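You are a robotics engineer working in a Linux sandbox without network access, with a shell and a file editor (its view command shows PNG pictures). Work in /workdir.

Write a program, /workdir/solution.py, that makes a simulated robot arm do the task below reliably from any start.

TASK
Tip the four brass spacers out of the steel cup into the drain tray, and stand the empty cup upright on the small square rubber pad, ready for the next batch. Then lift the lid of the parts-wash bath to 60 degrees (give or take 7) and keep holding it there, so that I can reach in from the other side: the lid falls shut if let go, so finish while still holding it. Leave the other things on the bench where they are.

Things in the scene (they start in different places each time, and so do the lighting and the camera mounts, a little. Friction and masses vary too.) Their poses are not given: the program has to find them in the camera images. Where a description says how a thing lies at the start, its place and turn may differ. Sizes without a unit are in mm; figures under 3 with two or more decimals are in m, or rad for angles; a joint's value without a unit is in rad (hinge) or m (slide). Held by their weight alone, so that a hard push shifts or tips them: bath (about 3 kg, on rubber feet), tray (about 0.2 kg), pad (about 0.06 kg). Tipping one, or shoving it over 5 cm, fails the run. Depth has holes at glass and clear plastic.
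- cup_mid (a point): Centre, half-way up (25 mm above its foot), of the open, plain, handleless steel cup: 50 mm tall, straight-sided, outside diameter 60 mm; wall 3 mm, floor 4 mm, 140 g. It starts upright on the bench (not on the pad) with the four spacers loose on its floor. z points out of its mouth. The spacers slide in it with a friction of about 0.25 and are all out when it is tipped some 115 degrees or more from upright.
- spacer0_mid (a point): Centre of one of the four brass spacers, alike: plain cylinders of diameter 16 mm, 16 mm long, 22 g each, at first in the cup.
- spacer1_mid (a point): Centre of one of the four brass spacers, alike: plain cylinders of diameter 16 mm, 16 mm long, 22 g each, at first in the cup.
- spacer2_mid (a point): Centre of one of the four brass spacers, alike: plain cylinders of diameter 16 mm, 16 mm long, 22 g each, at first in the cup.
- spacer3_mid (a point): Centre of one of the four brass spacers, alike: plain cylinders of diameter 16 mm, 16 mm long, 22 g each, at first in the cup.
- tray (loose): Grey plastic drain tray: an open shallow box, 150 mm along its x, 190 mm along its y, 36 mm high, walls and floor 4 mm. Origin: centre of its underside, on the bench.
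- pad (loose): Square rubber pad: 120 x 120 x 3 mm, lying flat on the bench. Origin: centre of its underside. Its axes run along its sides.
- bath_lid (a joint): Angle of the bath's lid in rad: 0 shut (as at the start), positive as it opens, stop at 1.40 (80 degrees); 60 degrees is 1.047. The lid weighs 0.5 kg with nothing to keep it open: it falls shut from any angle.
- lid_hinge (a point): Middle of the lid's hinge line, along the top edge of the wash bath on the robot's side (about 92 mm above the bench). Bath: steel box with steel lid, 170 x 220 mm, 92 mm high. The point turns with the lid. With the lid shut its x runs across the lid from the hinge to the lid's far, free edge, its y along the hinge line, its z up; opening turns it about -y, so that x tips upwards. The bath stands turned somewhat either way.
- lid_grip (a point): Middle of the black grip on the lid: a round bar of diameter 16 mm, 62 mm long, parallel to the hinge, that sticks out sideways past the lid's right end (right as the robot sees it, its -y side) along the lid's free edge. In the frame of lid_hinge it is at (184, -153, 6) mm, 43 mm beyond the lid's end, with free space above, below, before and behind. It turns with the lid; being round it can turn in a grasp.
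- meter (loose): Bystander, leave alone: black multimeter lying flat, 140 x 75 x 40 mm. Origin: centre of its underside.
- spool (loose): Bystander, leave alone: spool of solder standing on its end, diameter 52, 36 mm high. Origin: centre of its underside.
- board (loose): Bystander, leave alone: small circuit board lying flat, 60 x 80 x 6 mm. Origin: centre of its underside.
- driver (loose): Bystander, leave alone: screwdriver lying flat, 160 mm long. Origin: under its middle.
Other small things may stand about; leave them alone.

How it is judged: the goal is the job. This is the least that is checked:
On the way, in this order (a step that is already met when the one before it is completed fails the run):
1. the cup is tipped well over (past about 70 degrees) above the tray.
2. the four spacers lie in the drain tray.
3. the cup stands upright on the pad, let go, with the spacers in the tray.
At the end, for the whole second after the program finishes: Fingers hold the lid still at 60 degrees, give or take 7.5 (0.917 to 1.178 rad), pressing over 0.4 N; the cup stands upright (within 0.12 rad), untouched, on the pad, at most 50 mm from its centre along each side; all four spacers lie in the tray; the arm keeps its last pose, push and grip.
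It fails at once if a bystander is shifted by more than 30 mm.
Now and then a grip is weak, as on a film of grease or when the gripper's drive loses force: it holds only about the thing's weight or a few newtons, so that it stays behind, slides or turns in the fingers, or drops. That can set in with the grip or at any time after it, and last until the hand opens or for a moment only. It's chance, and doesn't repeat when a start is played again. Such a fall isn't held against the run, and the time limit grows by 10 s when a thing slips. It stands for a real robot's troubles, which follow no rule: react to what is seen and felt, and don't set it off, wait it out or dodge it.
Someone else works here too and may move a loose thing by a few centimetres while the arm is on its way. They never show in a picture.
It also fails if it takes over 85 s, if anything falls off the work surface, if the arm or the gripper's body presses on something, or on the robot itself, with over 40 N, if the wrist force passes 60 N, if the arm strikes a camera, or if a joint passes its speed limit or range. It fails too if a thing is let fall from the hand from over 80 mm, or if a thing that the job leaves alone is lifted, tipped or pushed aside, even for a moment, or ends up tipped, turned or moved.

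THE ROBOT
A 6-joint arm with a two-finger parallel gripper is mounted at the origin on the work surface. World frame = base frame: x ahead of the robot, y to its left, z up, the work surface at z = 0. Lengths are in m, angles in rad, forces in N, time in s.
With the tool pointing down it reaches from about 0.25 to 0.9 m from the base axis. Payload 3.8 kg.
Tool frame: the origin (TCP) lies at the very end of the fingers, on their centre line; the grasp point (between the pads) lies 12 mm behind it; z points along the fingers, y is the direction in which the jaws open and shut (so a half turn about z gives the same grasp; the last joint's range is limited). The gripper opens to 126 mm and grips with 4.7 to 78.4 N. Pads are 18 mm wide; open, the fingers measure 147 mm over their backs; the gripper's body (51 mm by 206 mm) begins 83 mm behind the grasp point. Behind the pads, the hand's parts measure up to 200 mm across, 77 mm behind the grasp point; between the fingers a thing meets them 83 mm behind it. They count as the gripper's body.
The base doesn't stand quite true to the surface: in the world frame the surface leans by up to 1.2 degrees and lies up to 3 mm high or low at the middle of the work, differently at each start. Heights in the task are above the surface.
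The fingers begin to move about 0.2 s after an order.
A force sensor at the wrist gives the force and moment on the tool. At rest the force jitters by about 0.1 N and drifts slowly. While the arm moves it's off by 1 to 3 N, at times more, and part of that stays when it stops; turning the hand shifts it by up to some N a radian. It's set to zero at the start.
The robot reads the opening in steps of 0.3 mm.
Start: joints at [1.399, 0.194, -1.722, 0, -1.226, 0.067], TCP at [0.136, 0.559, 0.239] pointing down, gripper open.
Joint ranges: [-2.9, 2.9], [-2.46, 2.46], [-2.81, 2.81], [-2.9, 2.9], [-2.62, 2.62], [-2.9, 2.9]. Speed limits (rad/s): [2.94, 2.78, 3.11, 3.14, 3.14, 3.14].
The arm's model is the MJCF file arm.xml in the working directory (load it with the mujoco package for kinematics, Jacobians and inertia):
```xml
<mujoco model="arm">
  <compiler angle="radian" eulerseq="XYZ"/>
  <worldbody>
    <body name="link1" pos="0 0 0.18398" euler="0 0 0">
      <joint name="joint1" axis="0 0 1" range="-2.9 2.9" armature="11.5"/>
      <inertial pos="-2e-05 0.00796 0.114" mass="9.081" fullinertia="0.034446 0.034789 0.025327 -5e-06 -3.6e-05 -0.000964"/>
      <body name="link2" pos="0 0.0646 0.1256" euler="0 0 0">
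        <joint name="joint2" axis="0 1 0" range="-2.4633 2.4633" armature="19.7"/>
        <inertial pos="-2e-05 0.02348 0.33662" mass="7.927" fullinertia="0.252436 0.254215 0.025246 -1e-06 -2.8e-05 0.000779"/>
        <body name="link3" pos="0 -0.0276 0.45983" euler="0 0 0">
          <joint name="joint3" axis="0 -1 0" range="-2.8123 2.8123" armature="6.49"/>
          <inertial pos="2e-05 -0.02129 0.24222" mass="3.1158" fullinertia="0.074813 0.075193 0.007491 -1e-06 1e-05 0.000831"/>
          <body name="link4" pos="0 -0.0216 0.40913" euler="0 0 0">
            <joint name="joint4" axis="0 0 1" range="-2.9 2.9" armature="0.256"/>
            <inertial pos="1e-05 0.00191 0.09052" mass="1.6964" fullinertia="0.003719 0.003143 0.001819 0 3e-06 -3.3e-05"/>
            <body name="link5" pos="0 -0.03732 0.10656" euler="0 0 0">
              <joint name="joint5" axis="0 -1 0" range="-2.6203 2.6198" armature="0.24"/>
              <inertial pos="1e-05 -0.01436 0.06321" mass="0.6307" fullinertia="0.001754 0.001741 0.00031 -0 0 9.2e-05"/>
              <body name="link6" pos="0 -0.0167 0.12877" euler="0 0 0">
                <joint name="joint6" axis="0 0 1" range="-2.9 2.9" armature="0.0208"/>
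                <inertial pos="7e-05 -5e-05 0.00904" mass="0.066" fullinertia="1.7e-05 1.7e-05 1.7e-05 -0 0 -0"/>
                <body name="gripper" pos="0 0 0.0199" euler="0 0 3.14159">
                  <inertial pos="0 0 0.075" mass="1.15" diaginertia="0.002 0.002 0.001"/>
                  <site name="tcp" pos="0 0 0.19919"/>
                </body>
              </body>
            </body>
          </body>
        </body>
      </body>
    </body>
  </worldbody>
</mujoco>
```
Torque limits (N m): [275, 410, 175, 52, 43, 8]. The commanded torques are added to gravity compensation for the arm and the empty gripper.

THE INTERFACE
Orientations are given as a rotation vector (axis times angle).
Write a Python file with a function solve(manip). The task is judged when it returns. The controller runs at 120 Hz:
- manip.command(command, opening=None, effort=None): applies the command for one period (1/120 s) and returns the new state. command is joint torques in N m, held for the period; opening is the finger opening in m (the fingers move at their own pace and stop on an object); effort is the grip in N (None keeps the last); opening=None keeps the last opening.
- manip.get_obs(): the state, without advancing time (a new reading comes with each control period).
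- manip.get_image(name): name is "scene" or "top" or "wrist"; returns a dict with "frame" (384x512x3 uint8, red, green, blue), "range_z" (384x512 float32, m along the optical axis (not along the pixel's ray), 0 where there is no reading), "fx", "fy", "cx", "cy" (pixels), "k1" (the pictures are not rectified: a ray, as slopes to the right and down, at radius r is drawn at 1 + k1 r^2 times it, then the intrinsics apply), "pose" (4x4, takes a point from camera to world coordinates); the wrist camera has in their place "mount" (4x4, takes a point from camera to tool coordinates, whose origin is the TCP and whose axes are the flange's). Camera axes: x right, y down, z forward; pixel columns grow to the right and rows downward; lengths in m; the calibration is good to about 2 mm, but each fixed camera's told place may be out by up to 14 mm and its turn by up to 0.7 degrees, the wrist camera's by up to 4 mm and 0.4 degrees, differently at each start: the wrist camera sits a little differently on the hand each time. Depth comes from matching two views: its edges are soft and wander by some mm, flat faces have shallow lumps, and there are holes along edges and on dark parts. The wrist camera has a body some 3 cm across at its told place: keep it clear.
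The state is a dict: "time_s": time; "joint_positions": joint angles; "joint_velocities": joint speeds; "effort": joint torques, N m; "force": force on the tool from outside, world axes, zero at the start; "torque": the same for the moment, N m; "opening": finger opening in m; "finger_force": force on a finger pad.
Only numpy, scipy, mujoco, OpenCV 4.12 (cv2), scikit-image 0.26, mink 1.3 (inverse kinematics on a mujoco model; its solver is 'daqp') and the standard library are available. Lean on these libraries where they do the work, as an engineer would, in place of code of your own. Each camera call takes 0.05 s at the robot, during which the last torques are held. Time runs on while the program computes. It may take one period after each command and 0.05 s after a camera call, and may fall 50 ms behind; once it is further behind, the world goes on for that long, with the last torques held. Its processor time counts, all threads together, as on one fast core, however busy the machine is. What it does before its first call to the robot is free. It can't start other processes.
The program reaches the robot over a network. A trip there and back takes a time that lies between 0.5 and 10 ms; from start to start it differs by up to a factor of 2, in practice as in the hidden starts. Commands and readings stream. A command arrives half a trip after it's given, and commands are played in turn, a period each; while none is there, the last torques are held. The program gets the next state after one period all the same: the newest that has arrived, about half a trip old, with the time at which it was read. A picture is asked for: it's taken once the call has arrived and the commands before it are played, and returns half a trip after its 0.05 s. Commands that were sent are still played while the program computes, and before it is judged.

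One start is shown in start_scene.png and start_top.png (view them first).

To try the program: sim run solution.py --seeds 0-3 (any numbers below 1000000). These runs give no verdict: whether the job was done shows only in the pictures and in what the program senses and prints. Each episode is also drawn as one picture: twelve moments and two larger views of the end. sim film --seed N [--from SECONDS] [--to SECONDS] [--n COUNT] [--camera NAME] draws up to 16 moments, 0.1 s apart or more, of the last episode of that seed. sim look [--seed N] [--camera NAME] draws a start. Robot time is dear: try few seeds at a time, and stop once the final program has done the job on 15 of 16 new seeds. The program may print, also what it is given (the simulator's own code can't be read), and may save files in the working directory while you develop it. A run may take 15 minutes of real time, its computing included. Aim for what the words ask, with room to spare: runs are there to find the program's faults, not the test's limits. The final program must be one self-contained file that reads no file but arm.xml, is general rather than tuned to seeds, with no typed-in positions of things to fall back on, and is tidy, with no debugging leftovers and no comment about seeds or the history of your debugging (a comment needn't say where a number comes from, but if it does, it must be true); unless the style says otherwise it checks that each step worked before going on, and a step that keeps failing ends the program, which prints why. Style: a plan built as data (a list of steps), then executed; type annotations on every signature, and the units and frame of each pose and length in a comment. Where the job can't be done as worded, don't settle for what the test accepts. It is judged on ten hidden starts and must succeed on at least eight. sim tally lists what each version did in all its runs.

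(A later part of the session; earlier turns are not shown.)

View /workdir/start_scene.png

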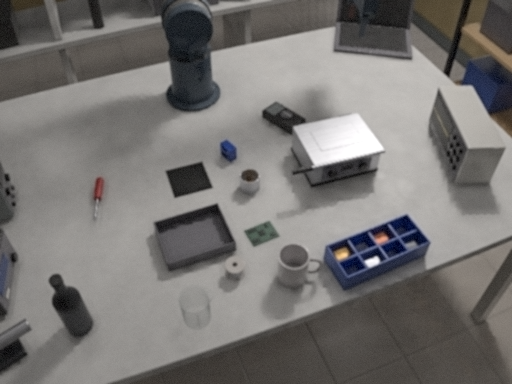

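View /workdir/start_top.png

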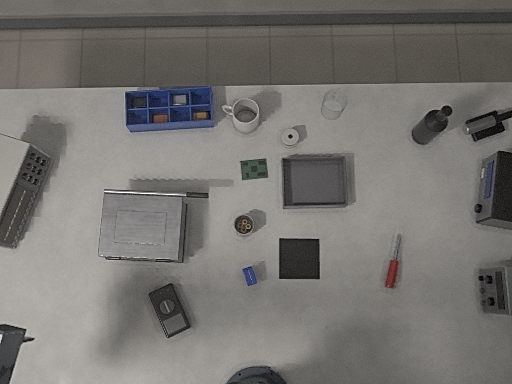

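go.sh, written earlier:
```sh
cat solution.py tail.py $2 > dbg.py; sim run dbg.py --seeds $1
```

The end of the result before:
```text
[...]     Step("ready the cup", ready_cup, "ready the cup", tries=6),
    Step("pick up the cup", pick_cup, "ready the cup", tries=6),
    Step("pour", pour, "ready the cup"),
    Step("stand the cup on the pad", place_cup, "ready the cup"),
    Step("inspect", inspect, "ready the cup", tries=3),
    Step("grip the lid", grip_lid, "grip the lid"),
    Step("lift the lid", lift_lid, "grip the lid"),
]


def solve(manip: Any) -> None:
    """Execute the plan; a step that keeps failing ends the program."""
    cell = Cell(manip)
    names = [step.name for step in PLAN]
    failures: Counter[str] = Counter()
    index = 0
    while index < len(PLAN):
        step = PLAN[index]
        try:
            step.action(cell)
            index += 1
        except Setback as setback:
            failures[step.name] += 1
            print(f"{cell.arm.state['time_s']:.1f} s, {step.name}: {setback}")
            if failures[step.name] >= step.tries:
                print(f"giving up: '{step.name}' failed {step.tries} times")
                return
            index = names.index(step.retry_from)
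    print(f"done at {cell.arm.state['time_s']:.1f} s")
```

```bash
cd /workdir; sh go.sh 30 h_c.py 2>&1 | tail -30; sim tally | tail -12
```

```bash
cd /workdir; sed -n 320,424p solution.py; echo ......; sed -n 965,1052p solution.py
```

```text
     25.2  cup [0.6207, -0.287, 0.0308] lean 91.0 share 1.00 
     26.6  cup [0.6204, -0.2765, 0.0304] lean 91.0 share 1.00 
     28.0  cup [0.6211, -0.2767, 0.0503] lean 90.4 share 1.00 hand [-3.2 -0.5  2.6] 40.4
     28.5  chose [0.44, -0.07, 0.02, -1.47, 0.7] back 0.00 op 0.084 gap 0.030 0.030
     31.6  cup [0.4404, -0.0704, 0.06] lean 0.4 share 1.00 hand [-3.  -0.6  2.6] 40.6
     35.3  cup [0.4397, -0.0714, 0.0353] lean 0.6 share 1.00 
     35.3   brass_in_cup False
     35.3   brass_in_cup False
     35.3 pick up the cup
     35.3  chose [0.44, -0.07, 0.03, -1.73, 0.87] back 0.00 op 0.126 gap 0.024 0.030
     37.6  cup [0.4409, -0.0709, 0.0308] lean 0.4 share 1.00 
     38.7  cup [0.4409, -0.0704, 0.0251] lean 0.5 share 1.00 
     40.0  cup [0.4419, -0.0703, 0.047] lean 0.3 share 1.00 hand [-1.7 -0.3 -0.7] 50.0
     40.0 pour
     40.0 stand the cup on the pad
     40.0  chose [0.4, -0.29, 0.03, -2.19, 0.87] back 0.00 op 0.084 gap 0.025 0.030
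     42.0  cup [0.4029, -0.2872, 0.0621] lean 0.4 share 1.00 hand [-1.5 -0.5 -0.5] 50.3
     44.8 inspect
     46.1  cup [0.4065, -0.2913, 0.0316] lean 1.4 share 1.00 
     47.7   count_in_tray 4
     47.7 grip the lid
     50.6  find bath [0.536, 0.244, 0.0] 0.76
     53.6 lift the lid
     56.9 given [0.0043, 0.0019, 0.0029] F [3.6696, 0.934, 1.7691]
     57.7 given [0.0043, 0.0019, 0.0028] F [3.0586, -1.8303, 1.0108]
    holding the lid at 60.0 degrees
    done at 57.9 s
    saved d/r6337.pk  57.9
seed 30 drawn, picture: /workdir/pics/film_55_30.png
1 run
version 8, dbg_b.py: 1 runs, on seeds 8; peak wrist force 15 N, highest fall 36 mm, largest shift of a thing to be left alone 0 mm
version 9, dbg_c.py: 1 runs, on seeds 9; peak wrist force 12 N, highest fall 42 mm, largest shift of a thing to be left alone 0 mm
version 10, dbg_d.py: 1 runs, on seeds 10; peak wrist force 22 N, highest fall 36 mm, largest shift of a thing to be left alone 0 mm
version 11, dbg.py: 1 runs, on seeds 9; peak wrist force 7 N, highest fall 35 mm, largest shift of a thing to be left alone 0 mm
version 12, dbg.py: 8 runs, on seeds 20-27; peak wrist force 19 N, highest fall 64 mm, largest shift of a thing to be left alone 0 mm
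version 13, dbg.py: 1 runs, on seeds 28; peak wrist force 18 N, highest fall 55 mm, largest shift of a thing to be left alone 0 mm
version 14, dbg.py: 2 runs, on seeds 29-30; peak wrist force 17 N, highest fall 59 mm, largest shift of a thing to be left alone 27 mm
version 15, dbg.py: 1 runs, on seeds 31; peak wrist force 20 N, highest fall 22 mm, largest shift of a thing to be left alone 0 mm
version 16, solution.py: 16 runs, on seeds 100-115; peak wrist force 20 N, highest fall 62 mm, largest shift of a thing to be left alone 0 mm
version 17, dbg.py: 3 runs, on seeds 103,112,115; peak wrist force 12 N, highest fall 64 mm, largest shift of a thing to be left alone 0 mm
version 18, dbg.py: 1 runs, on seeds 30; peak wrist force 15 N, highest fall 43 mm, largest shift of a thing to be left alone 0 mm
The program as it stands hasn't run.
```

```text

    def rest(self) -> None:
        """Leave the arm to its gravity compensation and joint friction, before a pause."""
        self.integral = np.zeros(6)
        self.state = self.manip.command(np.zeros(6), self.opening, self.effort)

    def follow(self, poses: Sequence[Pose], speed: float = 0.6, force_limit: float = 15.0,
               stop: Callable[[], bool] = lambda: False) -> bool:
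        """Move smoothly through close poses, the hand at up to speed (m/s).

        Brakes and returns False when the wrist force grows by force_limit (N) or stop() holds.
        """
        path = self.joint_path(poses, self.joints)
        if path is None:
            raise Setback("the arm cannot reach along the way")
        path[0] = self.joints
        lengths = np.linalg.norm(np.diff(poses, axis=0) * HAND_TRAVEL, axis=1)
        turns = np.abs(np.diff(path, axis=0) / (0.65 * SPEED_LIMITS)).max(axis=1)
        times = np.r_[0.0, np.cumsum(np.maximum(lengths / speed, turns) + 1e-6)]  # at top speed
        knots = times / times[-1]
        spline = CubicSpline(knots, path)
        duration = max(1.875 * times[-1], np.sqrt(5.8 * lengths.sum() / 1.5), 0.25)
        felt = np.array(self.state["force"])
        baseline = felt if self.free_force is None else self.free_force
        clock, pace, braking = 0.0, 1.0, 0.0
        while clock < 1.0 and pace > 0.0:
            clock = min(1.0, clock + pace * PERIOD / duration)
            s = clock ** 3 * (10 - 15 * clock + 6 * clock ** 2)
            rate = 30 * (clock * (1 - clock)) ** 2 / duration
            ds = rate * pace
            dds = 60 * clock * (1 - clock) * (1 - 2 * clock) * (pace / duration) ** 2 - rate * braking
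            self.tick(spline(s), spline(s, 1) * ds, spline(s, 2) * ds ** 2 + spline(s, 1) * dds)
            felt = felt + 0.4 * (self.state["force"] - felt)
            touched = (np.linalg.norm(felt - baseline) > force_limit
                       and (felt - baseline) @ (felt + baseline) > -force_limit ** 2)
            if not braking and (touched or stop()):
                braking = 1 / max(0.02 if touched else 0.08, 0.5 * ds * lengths.sum())
            pace -= braking * PERIOD
        self.pose = Pose(*(np.interp(s, knots, column) for column in np.transpose(poses)))
        self.dwell(0.1)
        self.rest()
        return not braking

    def line(self, goal: Pose, **options: Any) -> bool:
        """Move straight to goal; options and result as for follow."""
        return self.follow(between(self.pose, goal), **options)

    def grip_fixed(self, effort: float) -> None:
        """Close on a fixed thing; the hand yields to the wrist force from now until release_fixed."""
        self.free_force = self.dwell(0.15)
        self.set_fingers(0.0, effort)
        self.dwell(0.3)
        self.rest()

    def release_fixed(self, opening: float) -> None:
        """Open the fingers to opening (m) and stop yielding, where the hand now is."""
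        self.set_fingers(opening)
        self.joints = self.joints + self.give_way()[0]
        self.pose = self.pose.shifted(self.given)
        self.free_force, self.given = None, np.zeros(3)

    def set_fingers(self, opening: float, effort: float | None = None) -> float:
        """Order an opening (m) and wait until the fingers stop; returns the opening reached."""
        self.opening, self.effort = opening, effort or self.effort
        self.dwell(0.3)
        for _ in range(20):
            before = self.state["opening"]
            self.dwell(0.08)
            if abs(self.state["opening"] - before) < 5e-4:
                break
        self.rest()
        return self.state["opening"]


# ---------------------------------------------------------------- seeing

class View(NamedTuple):
    """One picture as a list of coloured points."""
    points: Array  # N x 3, bench frame, m
    colours: Array  # N x 3, red, green, blue; the bare bench is about (1, 1, 1)
    hole: Array  # N, True where the depth was filled in from the nearest reading
    solid: Array  # N, True where the depth was read on a face, away from a soft edge
    by_tall: Array  # N, True on and beside anything taller than the cup, where soft edges mislead
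    eye: Array  # the camera's centre, bench frame, m

    def select(self, keep: Array) -> View:
        return View(*(column[keep] for column in self[:-1]), self.eye)

    def moved(self, transform: Array) -> View:
        """The same view in the frame that transform (4x4, m) leads to."""
        return self._replace(points=apply(transform, self.points), eye=apply(transform, self.eye))

    def near(self, place: Sequence[float], radius: float) -> View:
        """The points within radius (m) of a place along x and y, below the hand's travel height."""
        return self.select((np.abs(self.points[:, :2] - place[:2]).max(axis=1) < radius)
                           & (self.points[:, 2] < 0.13))

    def brass(self) -> Array:
        """Which points have the colour of brass."""
        red, green, blue = self.colours.T
        return (red - blue > 0.11 * red + 0.02) & (np.abs(green - blue - 0.58 * (red - blue)) < 0.23 * (red - blue))

    def from_above(self) -> Array:
        """Which points are seen from within about 35 degrees of the vertical."""
        sight = self.eye - self.points
......
        """The hand pose that puts the held cup's centre there (m), leaning by lean (rad) towards yaw."""
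        tilt = lean - np.arctan2(self.held.axis[0], -self.held.axis[2])
        pose = Pose(0.0, 0.0, 0.0, yaw, (tilt + np.pi) % (2 * np.pi) - np.pi)
        return Pose(*(centre - pose.matrix()[:3, :3] @ (self.held.centre * [1, 0, 1])), *pose[3:])

    def resting_pose(self, place: Array, yaw: float, lean: float) -> Pose:
        """The hand pose with the held cup resting on place (m), as near to lean (rad) as the hand can tilt."""
        tilt = self.holding_pose(place, yaw, lean).tilt
        lean += np.clip(tilt, -1.0, 0.95) - tilt
        cup = Cup(place, np.array([np.sin(lean), 0.0, np.cos(lean)]))
        return self.holding_pose(place + cup.extent() * UP, yaw, lean)

    def resting_options(self, place: Array, lean: float, cost: float = 0.0) -> list[Option]:
        """(hover, rest) options for putting the held cup down on place (m); a lying cup points past the base."""
        turns = TURNS if lean == 0.0 else np.radians([-110, -90, -70, 70, 90, 110])
        poses = [self.resting_pose(place, azimuth(place) + turn, lean) for turn in turns]
        return [option for pose in poses
                for option in approaches(pose, 0.035, NARROW_OPEN, cost + 0.005 * abs(pose.yaw - self.arm.pose.yaw))]

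    def set_down(self, rest: Pose) -> None:
        """Lower the cup to rest until it is felt to stand, let go and withdraw."""
        arm = self.arm
        self.firm = False
        self.move(rest._replace(z=min(arm.pose.z, rest.z + 0.008)), 0.12)
        arm.line(rest.raised(-0.008), speed=0.02, force_limit=4.0, stop=lambda: bool(self.grip_fault()))
        self.cup, self.held = self.held.moved(arm.hand()), None
        arm.set_fingers(NARROW_OPEN)
        self.withdraw()

    def park(self, lean: float) -> None:
        """Put the held cup down on the nearest bare bench, leaning by lean (rad) towards the hand's yaw."""
        places = self.bare[~in_tray(self.tray, self.bare, 0.06) & ~on_pad(self.pad, self.bare, 0.04)]
        places = places[cKDTree(self.strays(self.top_view())).query(places)[0] > 0.06]
        options = []
        for _ in range(4):
            if len(places):
                distance = np.linalg.norm(places[:, :2] - self.cup.centre[:2], axis=1)
                place = places[distance.argmin()]
                options += self.resting_options(place, lean, 0.08 * distance.min())
                places = places[np.linalg.norm(places - place, axis=1) > 0.06]
        hover, rest = self.choose(options, with_cup=True).stops
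        place = self.held.moved(rest.matrix()).centre * [1, 1, 0]
        self.travel(hover)
        self.measure_grip()
        self.set_down(self.resting_pose(place, rest.yaw, lean))


# ---------------------------------------------------------------- the steps

def survey(cell: Cell) -> None:
    """Find the things from above, then tie that picture and the bench frame to the arm by the wrist camera."""
    arm = cell.arm
    cell.travel(cell.home)
    image = cell.manip.get_image("top")
    top = make_view(image, image["pose"], 0.0)
    level = np.linalg.inv(fit_surface(top.points))
    level[:2, 3] += (top.eye - apply(level, top.eye))[:2]
    top = top.moved(level)
    on_bench = ((top.points[:, 2] > -0.02) & (np.hypot(*top.points[:, :2].T) > 0.15)
                & (np.hypot(*(top.points[:, :2] - arm.pose[:2]).T) > 0.16))
    top = top.select(on_bench)
    lid, tray, pad = (require(top, outline) for outline in (LID, TRAY, PAD))
    cup = find_full_cup(top)
    at_cup = np.hypot(*(top.points[:, :2] - cup[:2]).T) < CUP_RADIUS + 0.022
    at_pad = on_pad(pad, top.points, 0.006) & (top.points[:, 2] < 0.04)
    other = ~at_cup & ~at_pad & ~in_tray(tray, top.points, 0.014)
    others, marks = top.select(other), top.points[other & marked(image["frame"])[on_bench]]
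    thin = marks[(marks[:, 2] > 0.005) & (marks[:, 2] <= 0.012)]
    cell.clutter = np.vstack([obstacle_points(others), np.c_[thin[:, :2], np.full(len(thin), 0.012)]])
    cell.set_tray(tray)

    views = [cell.look_at(apply(lid.matrix(), np.array([0.0, -0.03, LID_TOP])), 0.42, yaws=[lid.yaw])]
    views += [cell.look_at(np.array([*place[:2], 0.0]), 0.4) for place in (pad, tray, cup)]
    to_bench = np.linalg.inv(fit_surface(np.vstack([view.points for view in views])))
    arm.bench = arm.bench @ np.linalg.inv(to_bench)
    arm.pose = Pose(*apply(to_bench, np.array(arm.pose[:3])), *arm.pose[3:])
    views = [view.moved(to_bench) for view in views]
    cell.lid, cell.pad, cell.tray = map(require, views, (LID, PAD, TRAY), (lid, pad, tray))
    cell.cup = Cup(find_full_cup(views[3].near(cup, 0.14)), UP)

    # The top camera's error is the median of the four offsets, as one thing may have been moved meanwhile.
    offsets = np.array([[now[0] - then[0], now[1] - then[1], 0.0] for now, then in
                        zip((cell.lid, cell.pad, cell.tray, cell.cup.centre), (lid, pad, tray, cup))])
    shift = np.median(offsets, axis=0)
    cell.top_camera = rigid(np.eye(3), shift) @ level @ image["pose"]
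    at_bath = np.hypot(*(cell.clutter[:, :2] - lid[:2]).T) < 0.23
    cell.clutter = with_overhang(cell.clutter + np.where(at_bath[:, None], offsets[0], shift), cell.lid)
    cell.set_tray(cell.tray)
```

```bash
cd /workdir; md5sum solution.py; sim run solution.py --seeds 200-215 2>&1 | tee final.log; sim tally | tail -3
```

```text
b76a381194165a288573bf627ba1d64f  solution.py
seed 200: ran (41.18 s, 2.2 s of it while the program computed)
  peaks (forces smoothed over 0.04 s; joint_speed as a share of its limit): {'wrist_N': 13.22, 'joint_speed': 0.65}
  printed:
    holding the lid at 60.0 degrees
    done at 39.9 s
seed 201: ran (42.52 s, 2.26 s of it while the program computed)
  peaks (forces smoothed over 0.04 s; joint_speed as a share of its limit): {'wrist_N': 16.16, 'joint_speed': 0.65}
  printed:
    holding the lid at 60.0 degrees
    done at 41.2 s
seed 202: ran (39.04 s, 2.22 s of it while the program computed)
  peaks (forces smoothed over 0.04 s; joint_speed as a share of its limit): {'wrist_N': 10.12, 'joint_speed': 0.65}
  printed:
    holding the lid at 60.2 degrees
    done at 37.7 s
seed 203: ran (39.74 s, 2.21 s of it while the program computed)
  peaks (forces smoothed over 0.04 s; joint_speed as a share of its limit): {'wrist_N': 13.69, 'joint_speed': 0.65}; upsets: ['tray was moved 23 mm at 13.2 s']
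  printed:
    holding the lid at 59.4 degrees
    done at 38.4 s
seed 204: ran (40.28 s, 2.23 s of it while the program computed)
  peaks (forces smoothed over 0.04 s; joint_speed as a share of its limit): {'wrist_N': 16.66, 'joint_speed': 0.65}
  printed:
    holding the lid at 60.0 degrees
    done at 39.0 s
seed 205: ran (39.94 s, 2.25 s of it while the program computed)
  peaks (forces smoothed over 0.04 s; joint_speed as a share of its limit): {'wrist_N': 14.19, 'joint_speed': 0.65}; upsets: ['tray was moved 21 mm at 8.0 s']
  printed:
    holding the lid at 58.7 degrees
    done at 38.6 s
seed 206: ran (52.58 s, 2.83 s of it while the program computed)
  peaks (forces smoothed over 0.04 s; joint_speed as a share of its limit): {'wrist_N': 14.05, 'joint_speed': 0.65}; upsets: ['tray was moved 22 mm at 12.8 s']
  printed:
    13.4 s, pour: the grip went weak
    holding the lid at 60.2 degrees
    done at 51.3 s
seed 207: ran (39.48 s, 2.17 s of it while the program computed)
  peaks (forces smoothed over 0.04 s; joint_speed as a share of its limit): {'wrist_N': 16.01, 'joint_speed': 0.66}; upsets: ['tray was moved 16 mm at 4.0 s']
  printed:
    holding the lid at 60.0 degrees
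    done at 38.2 s
seed 208: ran (40.16 s, 2.25 s of it while the program computed)
  peaks (forces smoothed over 0.04 s; joint_speed as a share of its limit): {'wrist_N': 17.67, 'joint_speed': 0.65}
  printed:
    holding the lid at 59.9 degrees
    done at 38.9 s
seed 209: ran (41.54 s, 2.27 s of it while the program computed)
  peaks (forces smoothed over 0.04 s; joint_speed as a share of its limit): {'wrist_N': 16.67, 'joint_speed': 0.65}
  printed:
    holding the lid at 60.1 degrees
    done at 40.2 s
seed 210: ran (41.13 s, 2.3 s of it while the program computed)
  peaks (forces smoothed over 0.04 s; joint_speed as a share of its limit): {'wrist_N': 17.51, 'joint_speed': 0.65}; upsets: ['tray was moved 23 mm at 13.4 s']
  printed:
    holding the lid at 60.0 degrees
    done at 39.8 s
seed 211: ran (39.58 s, 2.23 s of it while the program computed)
  peaks (forces smoothed over 0.04 s; joint_speed as a share of its limit): {'wrist_N': 13.63, 'joint_speed': 0.65}; upsets: ['tray was moved 22 mm at 13.4 s']
  printed:
    holding the lid at 60.4 degrees
    done at 38.3 s
seed 212: ran (40.05 s, 2.16 s of it while the program computed)
  peaks (forces smoothed over 0.04 s; joint_speed as a share of its limit): {'wrist_N': 16.46, 'joint_speed': 0.66}
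  printed:
    holding the lid at 60.0 degrees
    done at 38.7 s
seed 213: ran (39.84 s, 2.14 s of it while the program computed)
  peaks (forces smoothed over 0.04 s; joint_speed as a share of its limit): {'wrist_N': 17.68, 'joint_speed': 0.65}
  printed:
    holding the lid at 60.0 degrees
    done at 38.5 s
seed 214: ran (50.12 s, 2.66 s of it while the program computed)
  peaks (forces smoothed over 0.04 s; joint_speed as a share of its limit): {'wrist_N': 15.86, 'joint_speed': 0.65}; upsets: ['tray was moved 24 mm at 4.3 s']
  printed:
    11.3 s, pick up the cup: the grip went weak
    holding the lid at 59.9 degrees
    done at 48.8 s
seed 215: ran (41.37 s, 2.17 s of it while the program computed)
  peaks (forces smoothed over 0.04 s; joint_speed as a share of its limit): {'wrist_N': 15.05, 'joint_speed': 0.65}; upsets: ['tray was moved 25 mm at 4.6 s']
  printed:
    holding the lid at 60.0 degrees
    done at 40.1 s
seed 200 drawn, picture: /workdir/pics/film_71_200.png
seed 201 drawn, picture: /workdir/pics/film_71_201.png
seed 202 drawn, picture: /workdir/pics/film_71_202.png
seed 203 drawn, picture: /workdir/pics/film_71_203.png
seed 204 drawn, picture: /workdir/pics/film_71_204.png
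seed 205 drawn, picture: /workdir/pics/film_71_205.png
seed 206 drawn, picture: /workdir/pics/film_71_206.png
seed 207 drawn, picture: /workdir/pics/film_71_207.png
seed 208 drawn, picture: /workdir/pics/film_71_208.png
seed 209 drawn, picture: /workdir/pics/film_71_209.png
seed 210 drawn, picture: /workdir/pics/film_71_210.png
seed 211 drawn, picture: /workdir/pics/film_71_211.png
seed 212 drawn, picture: /workdir/pics/film_71_212.png
seed 213 drawn, picture: /workdir/pics/film_71_213.png
seed 214 drawn, picture: /workdir/pics/film_71_214.png
seed 215 drawn, picture: /workdir/pics/film_71_215.png
16 run
version 17, dbg.py: 3 runs, on seeds 103,112,115; peak wrist force 12 N, highest fall 64 mm, largest shift of a thing to be left alone 0 mm
version 18, dbg.py: 1 runs, on seeds 30; peak wrist force 15 N, highest fall 43 mm, largest shift of a thing to be left alone 0 mm
version 19, solution.py as it stands: 16 runs, on seeds 200-215; peak wrist force 18 N, highest fall 64 mm, largest shift of a thing to be left alone 0 mm
```

```bash
cd /workdir; python -c "
import cv2,numpy as np
ims=[cv2.imread(f'pics/film_71_{s}.png') for s in range(200,216)]
print(ims[0].shape)
"
```

View /workdir/pics/film_71_206.png

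```text
(1125, 1200, 3)
```

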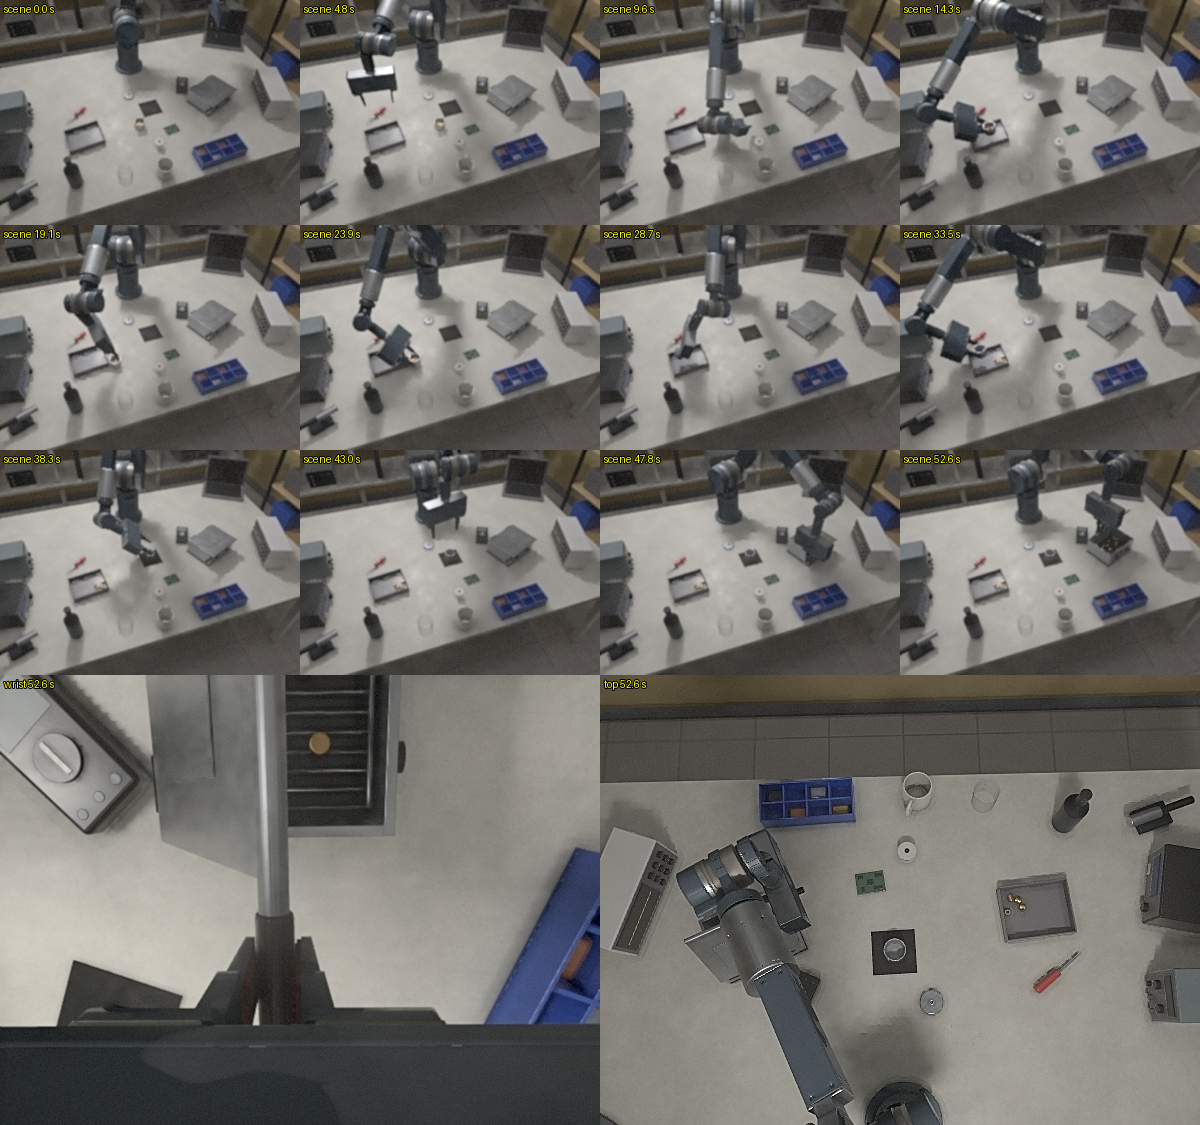

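```bash
cd /workdir; python -c "
import cv2,numpy as np
ims=[cv2.imread(f'pics/film_71_{s}.png') for s in range(200,216)]
for k in range(2):
    t=[]
    for i,im in enumerate(ims[8*k:8*k+8]):
        top=im[775:1095,640:1160].copy(); w=cv2.resize(im[675:,:600],(140,105)); top[-105:,:140]=w
        cv2.putText(top,str(200+8*k+i),(5,20),0,0.7,(0,255,255),2); t.append(top)
    t.append(np.zeros_like(t[0]))
    cv2.imwrite(f'end{k}.png',np.vstack([np.hstack(t[3*r:3*r+3]) for r in range(3)]))
"
```

View /workdir/end0.png

View /workdir/end1.png

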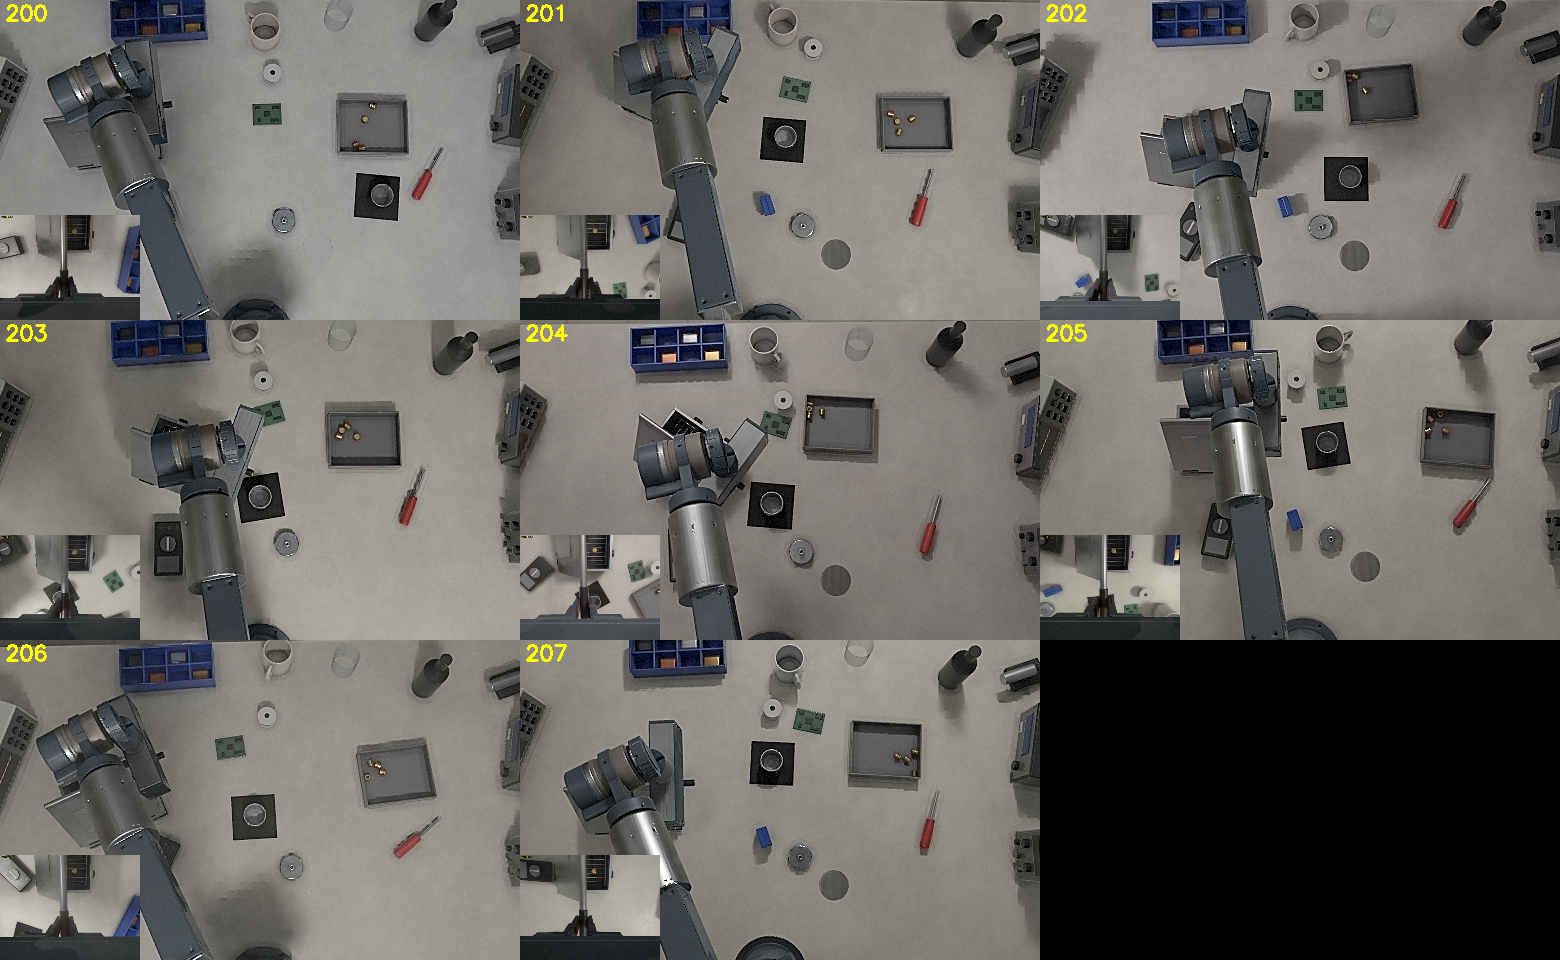

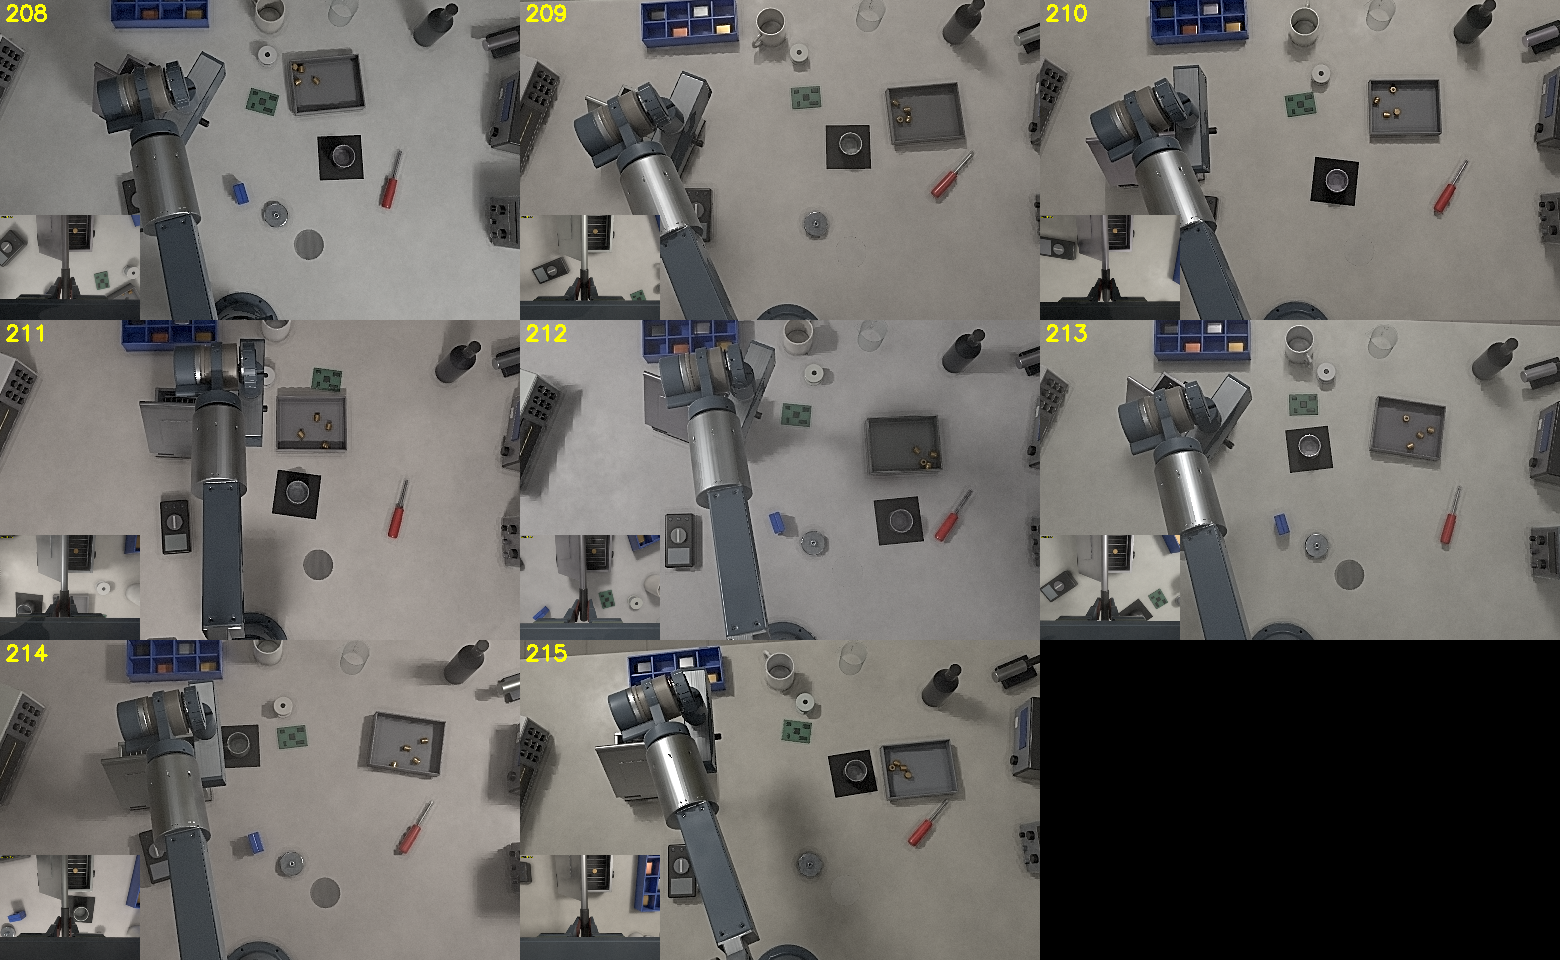

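```bash
cd /workdir; python -c "
import cv2,numpy as np
c={200:(372,125),202:(342,95),204:(320,105),205:(418,120),207:(365,110),208:(325,83),209:(405,115),212:(385,125)}
t=[]
for s,(x,y) in c.items():
    im=cv2.imread(f'pics/film_71_{s}.png')[775:,640:][y-45:y+45,x-50:x+50]
    im=cv2.convertScaleAbs(cv2.resize(im,None,fx=4,fy=4,interpolation=cv2.INTER_CUBIC),alpha=1.6)
    cv2.putText(im,str(s),(5,20),0,0.7,(0,255,255),2); t.append(im)
cv2.imwrite('z.png',np.vstack([np.hstack(t[:4]),np.hstack(t[4:])]))
"; md5sum solution.py; sim tally | head -8
```

View /workdir/z.png

```text
b76a381194165a288573bf627ba1d64f  solution.py
versions 1-7: 19 runs
version 8, dbg_b.py: 1 runs, on seeds 8; peak wrist force 15 N, highest fall 36 mm, largest shift of a thing to be left alone 0 mm
version 9, dbg_c.py: 1 runs, on seeds 9; peak wrist force 12 N, highest fall 42 mm, largest shift of a thing to be left alone 0 mm
version 10, dbg_d.py: 1 runs, on seeds 10; peak wrist force 22 N, highest fall 36 mm, largest shift of a thing to be left alone 0 mm
version 11, dbg.py: 1 runs, on seeds 9; peak wrist force 7 N, highest fall 35 mm, largest shift of a thing to be left alone 0 mm
version 12, dbg.py: 8 runs, on seeds 20-27; peak wrist force 19 N, highest fall 64 mm, largest shift of a thing to be left alone 0 mm
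version 13, dbg.py: 1 runs, on seeds 28; peak wrist force 18 N, highest fall 55 mm, largest shift of a thing to be left alone 0 mm
version 14, dbg.py: 2 runs, on seeds 29-30; peak wrist force 17 N, highest fall 59 mm, largest shift of a thing to be left alone 27 mm
```

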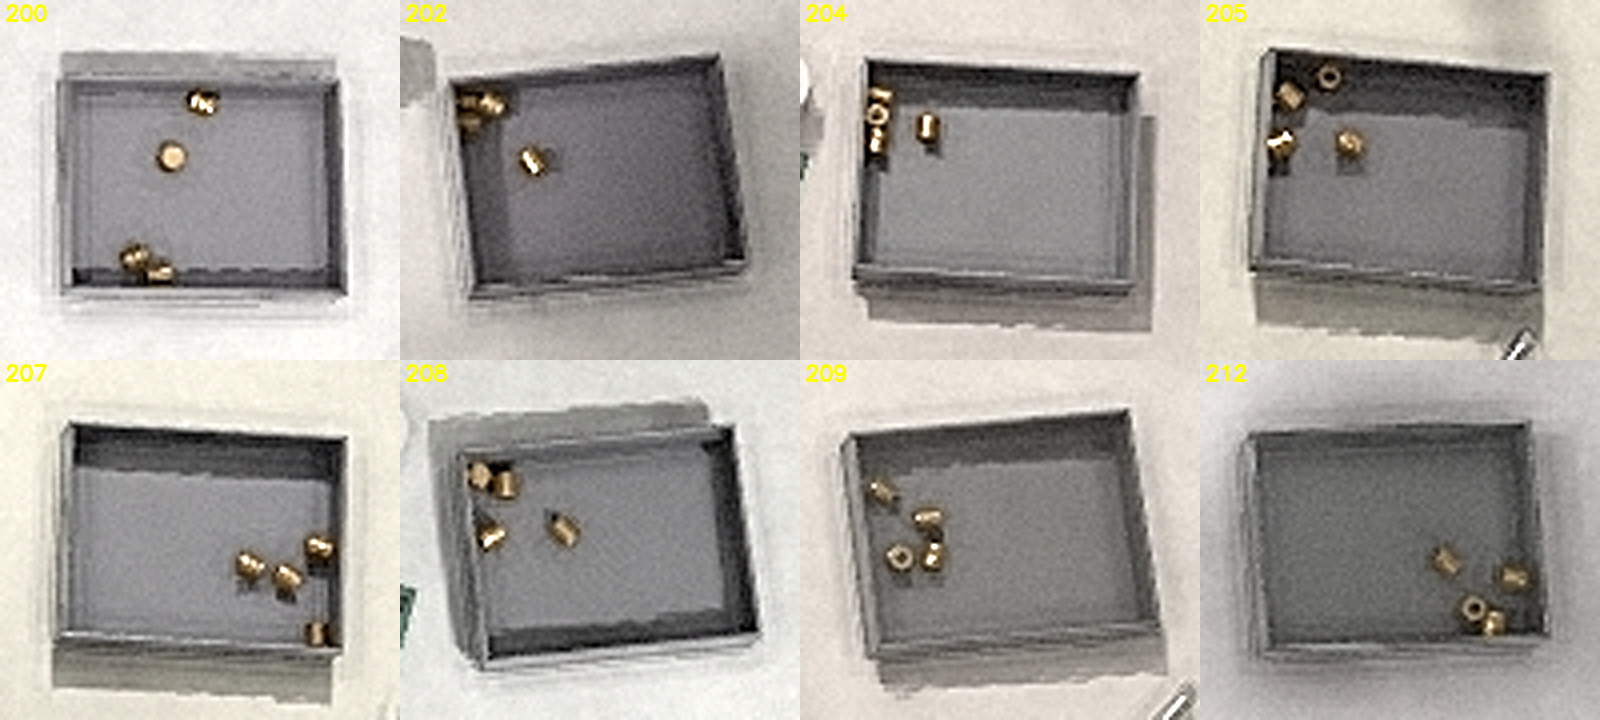

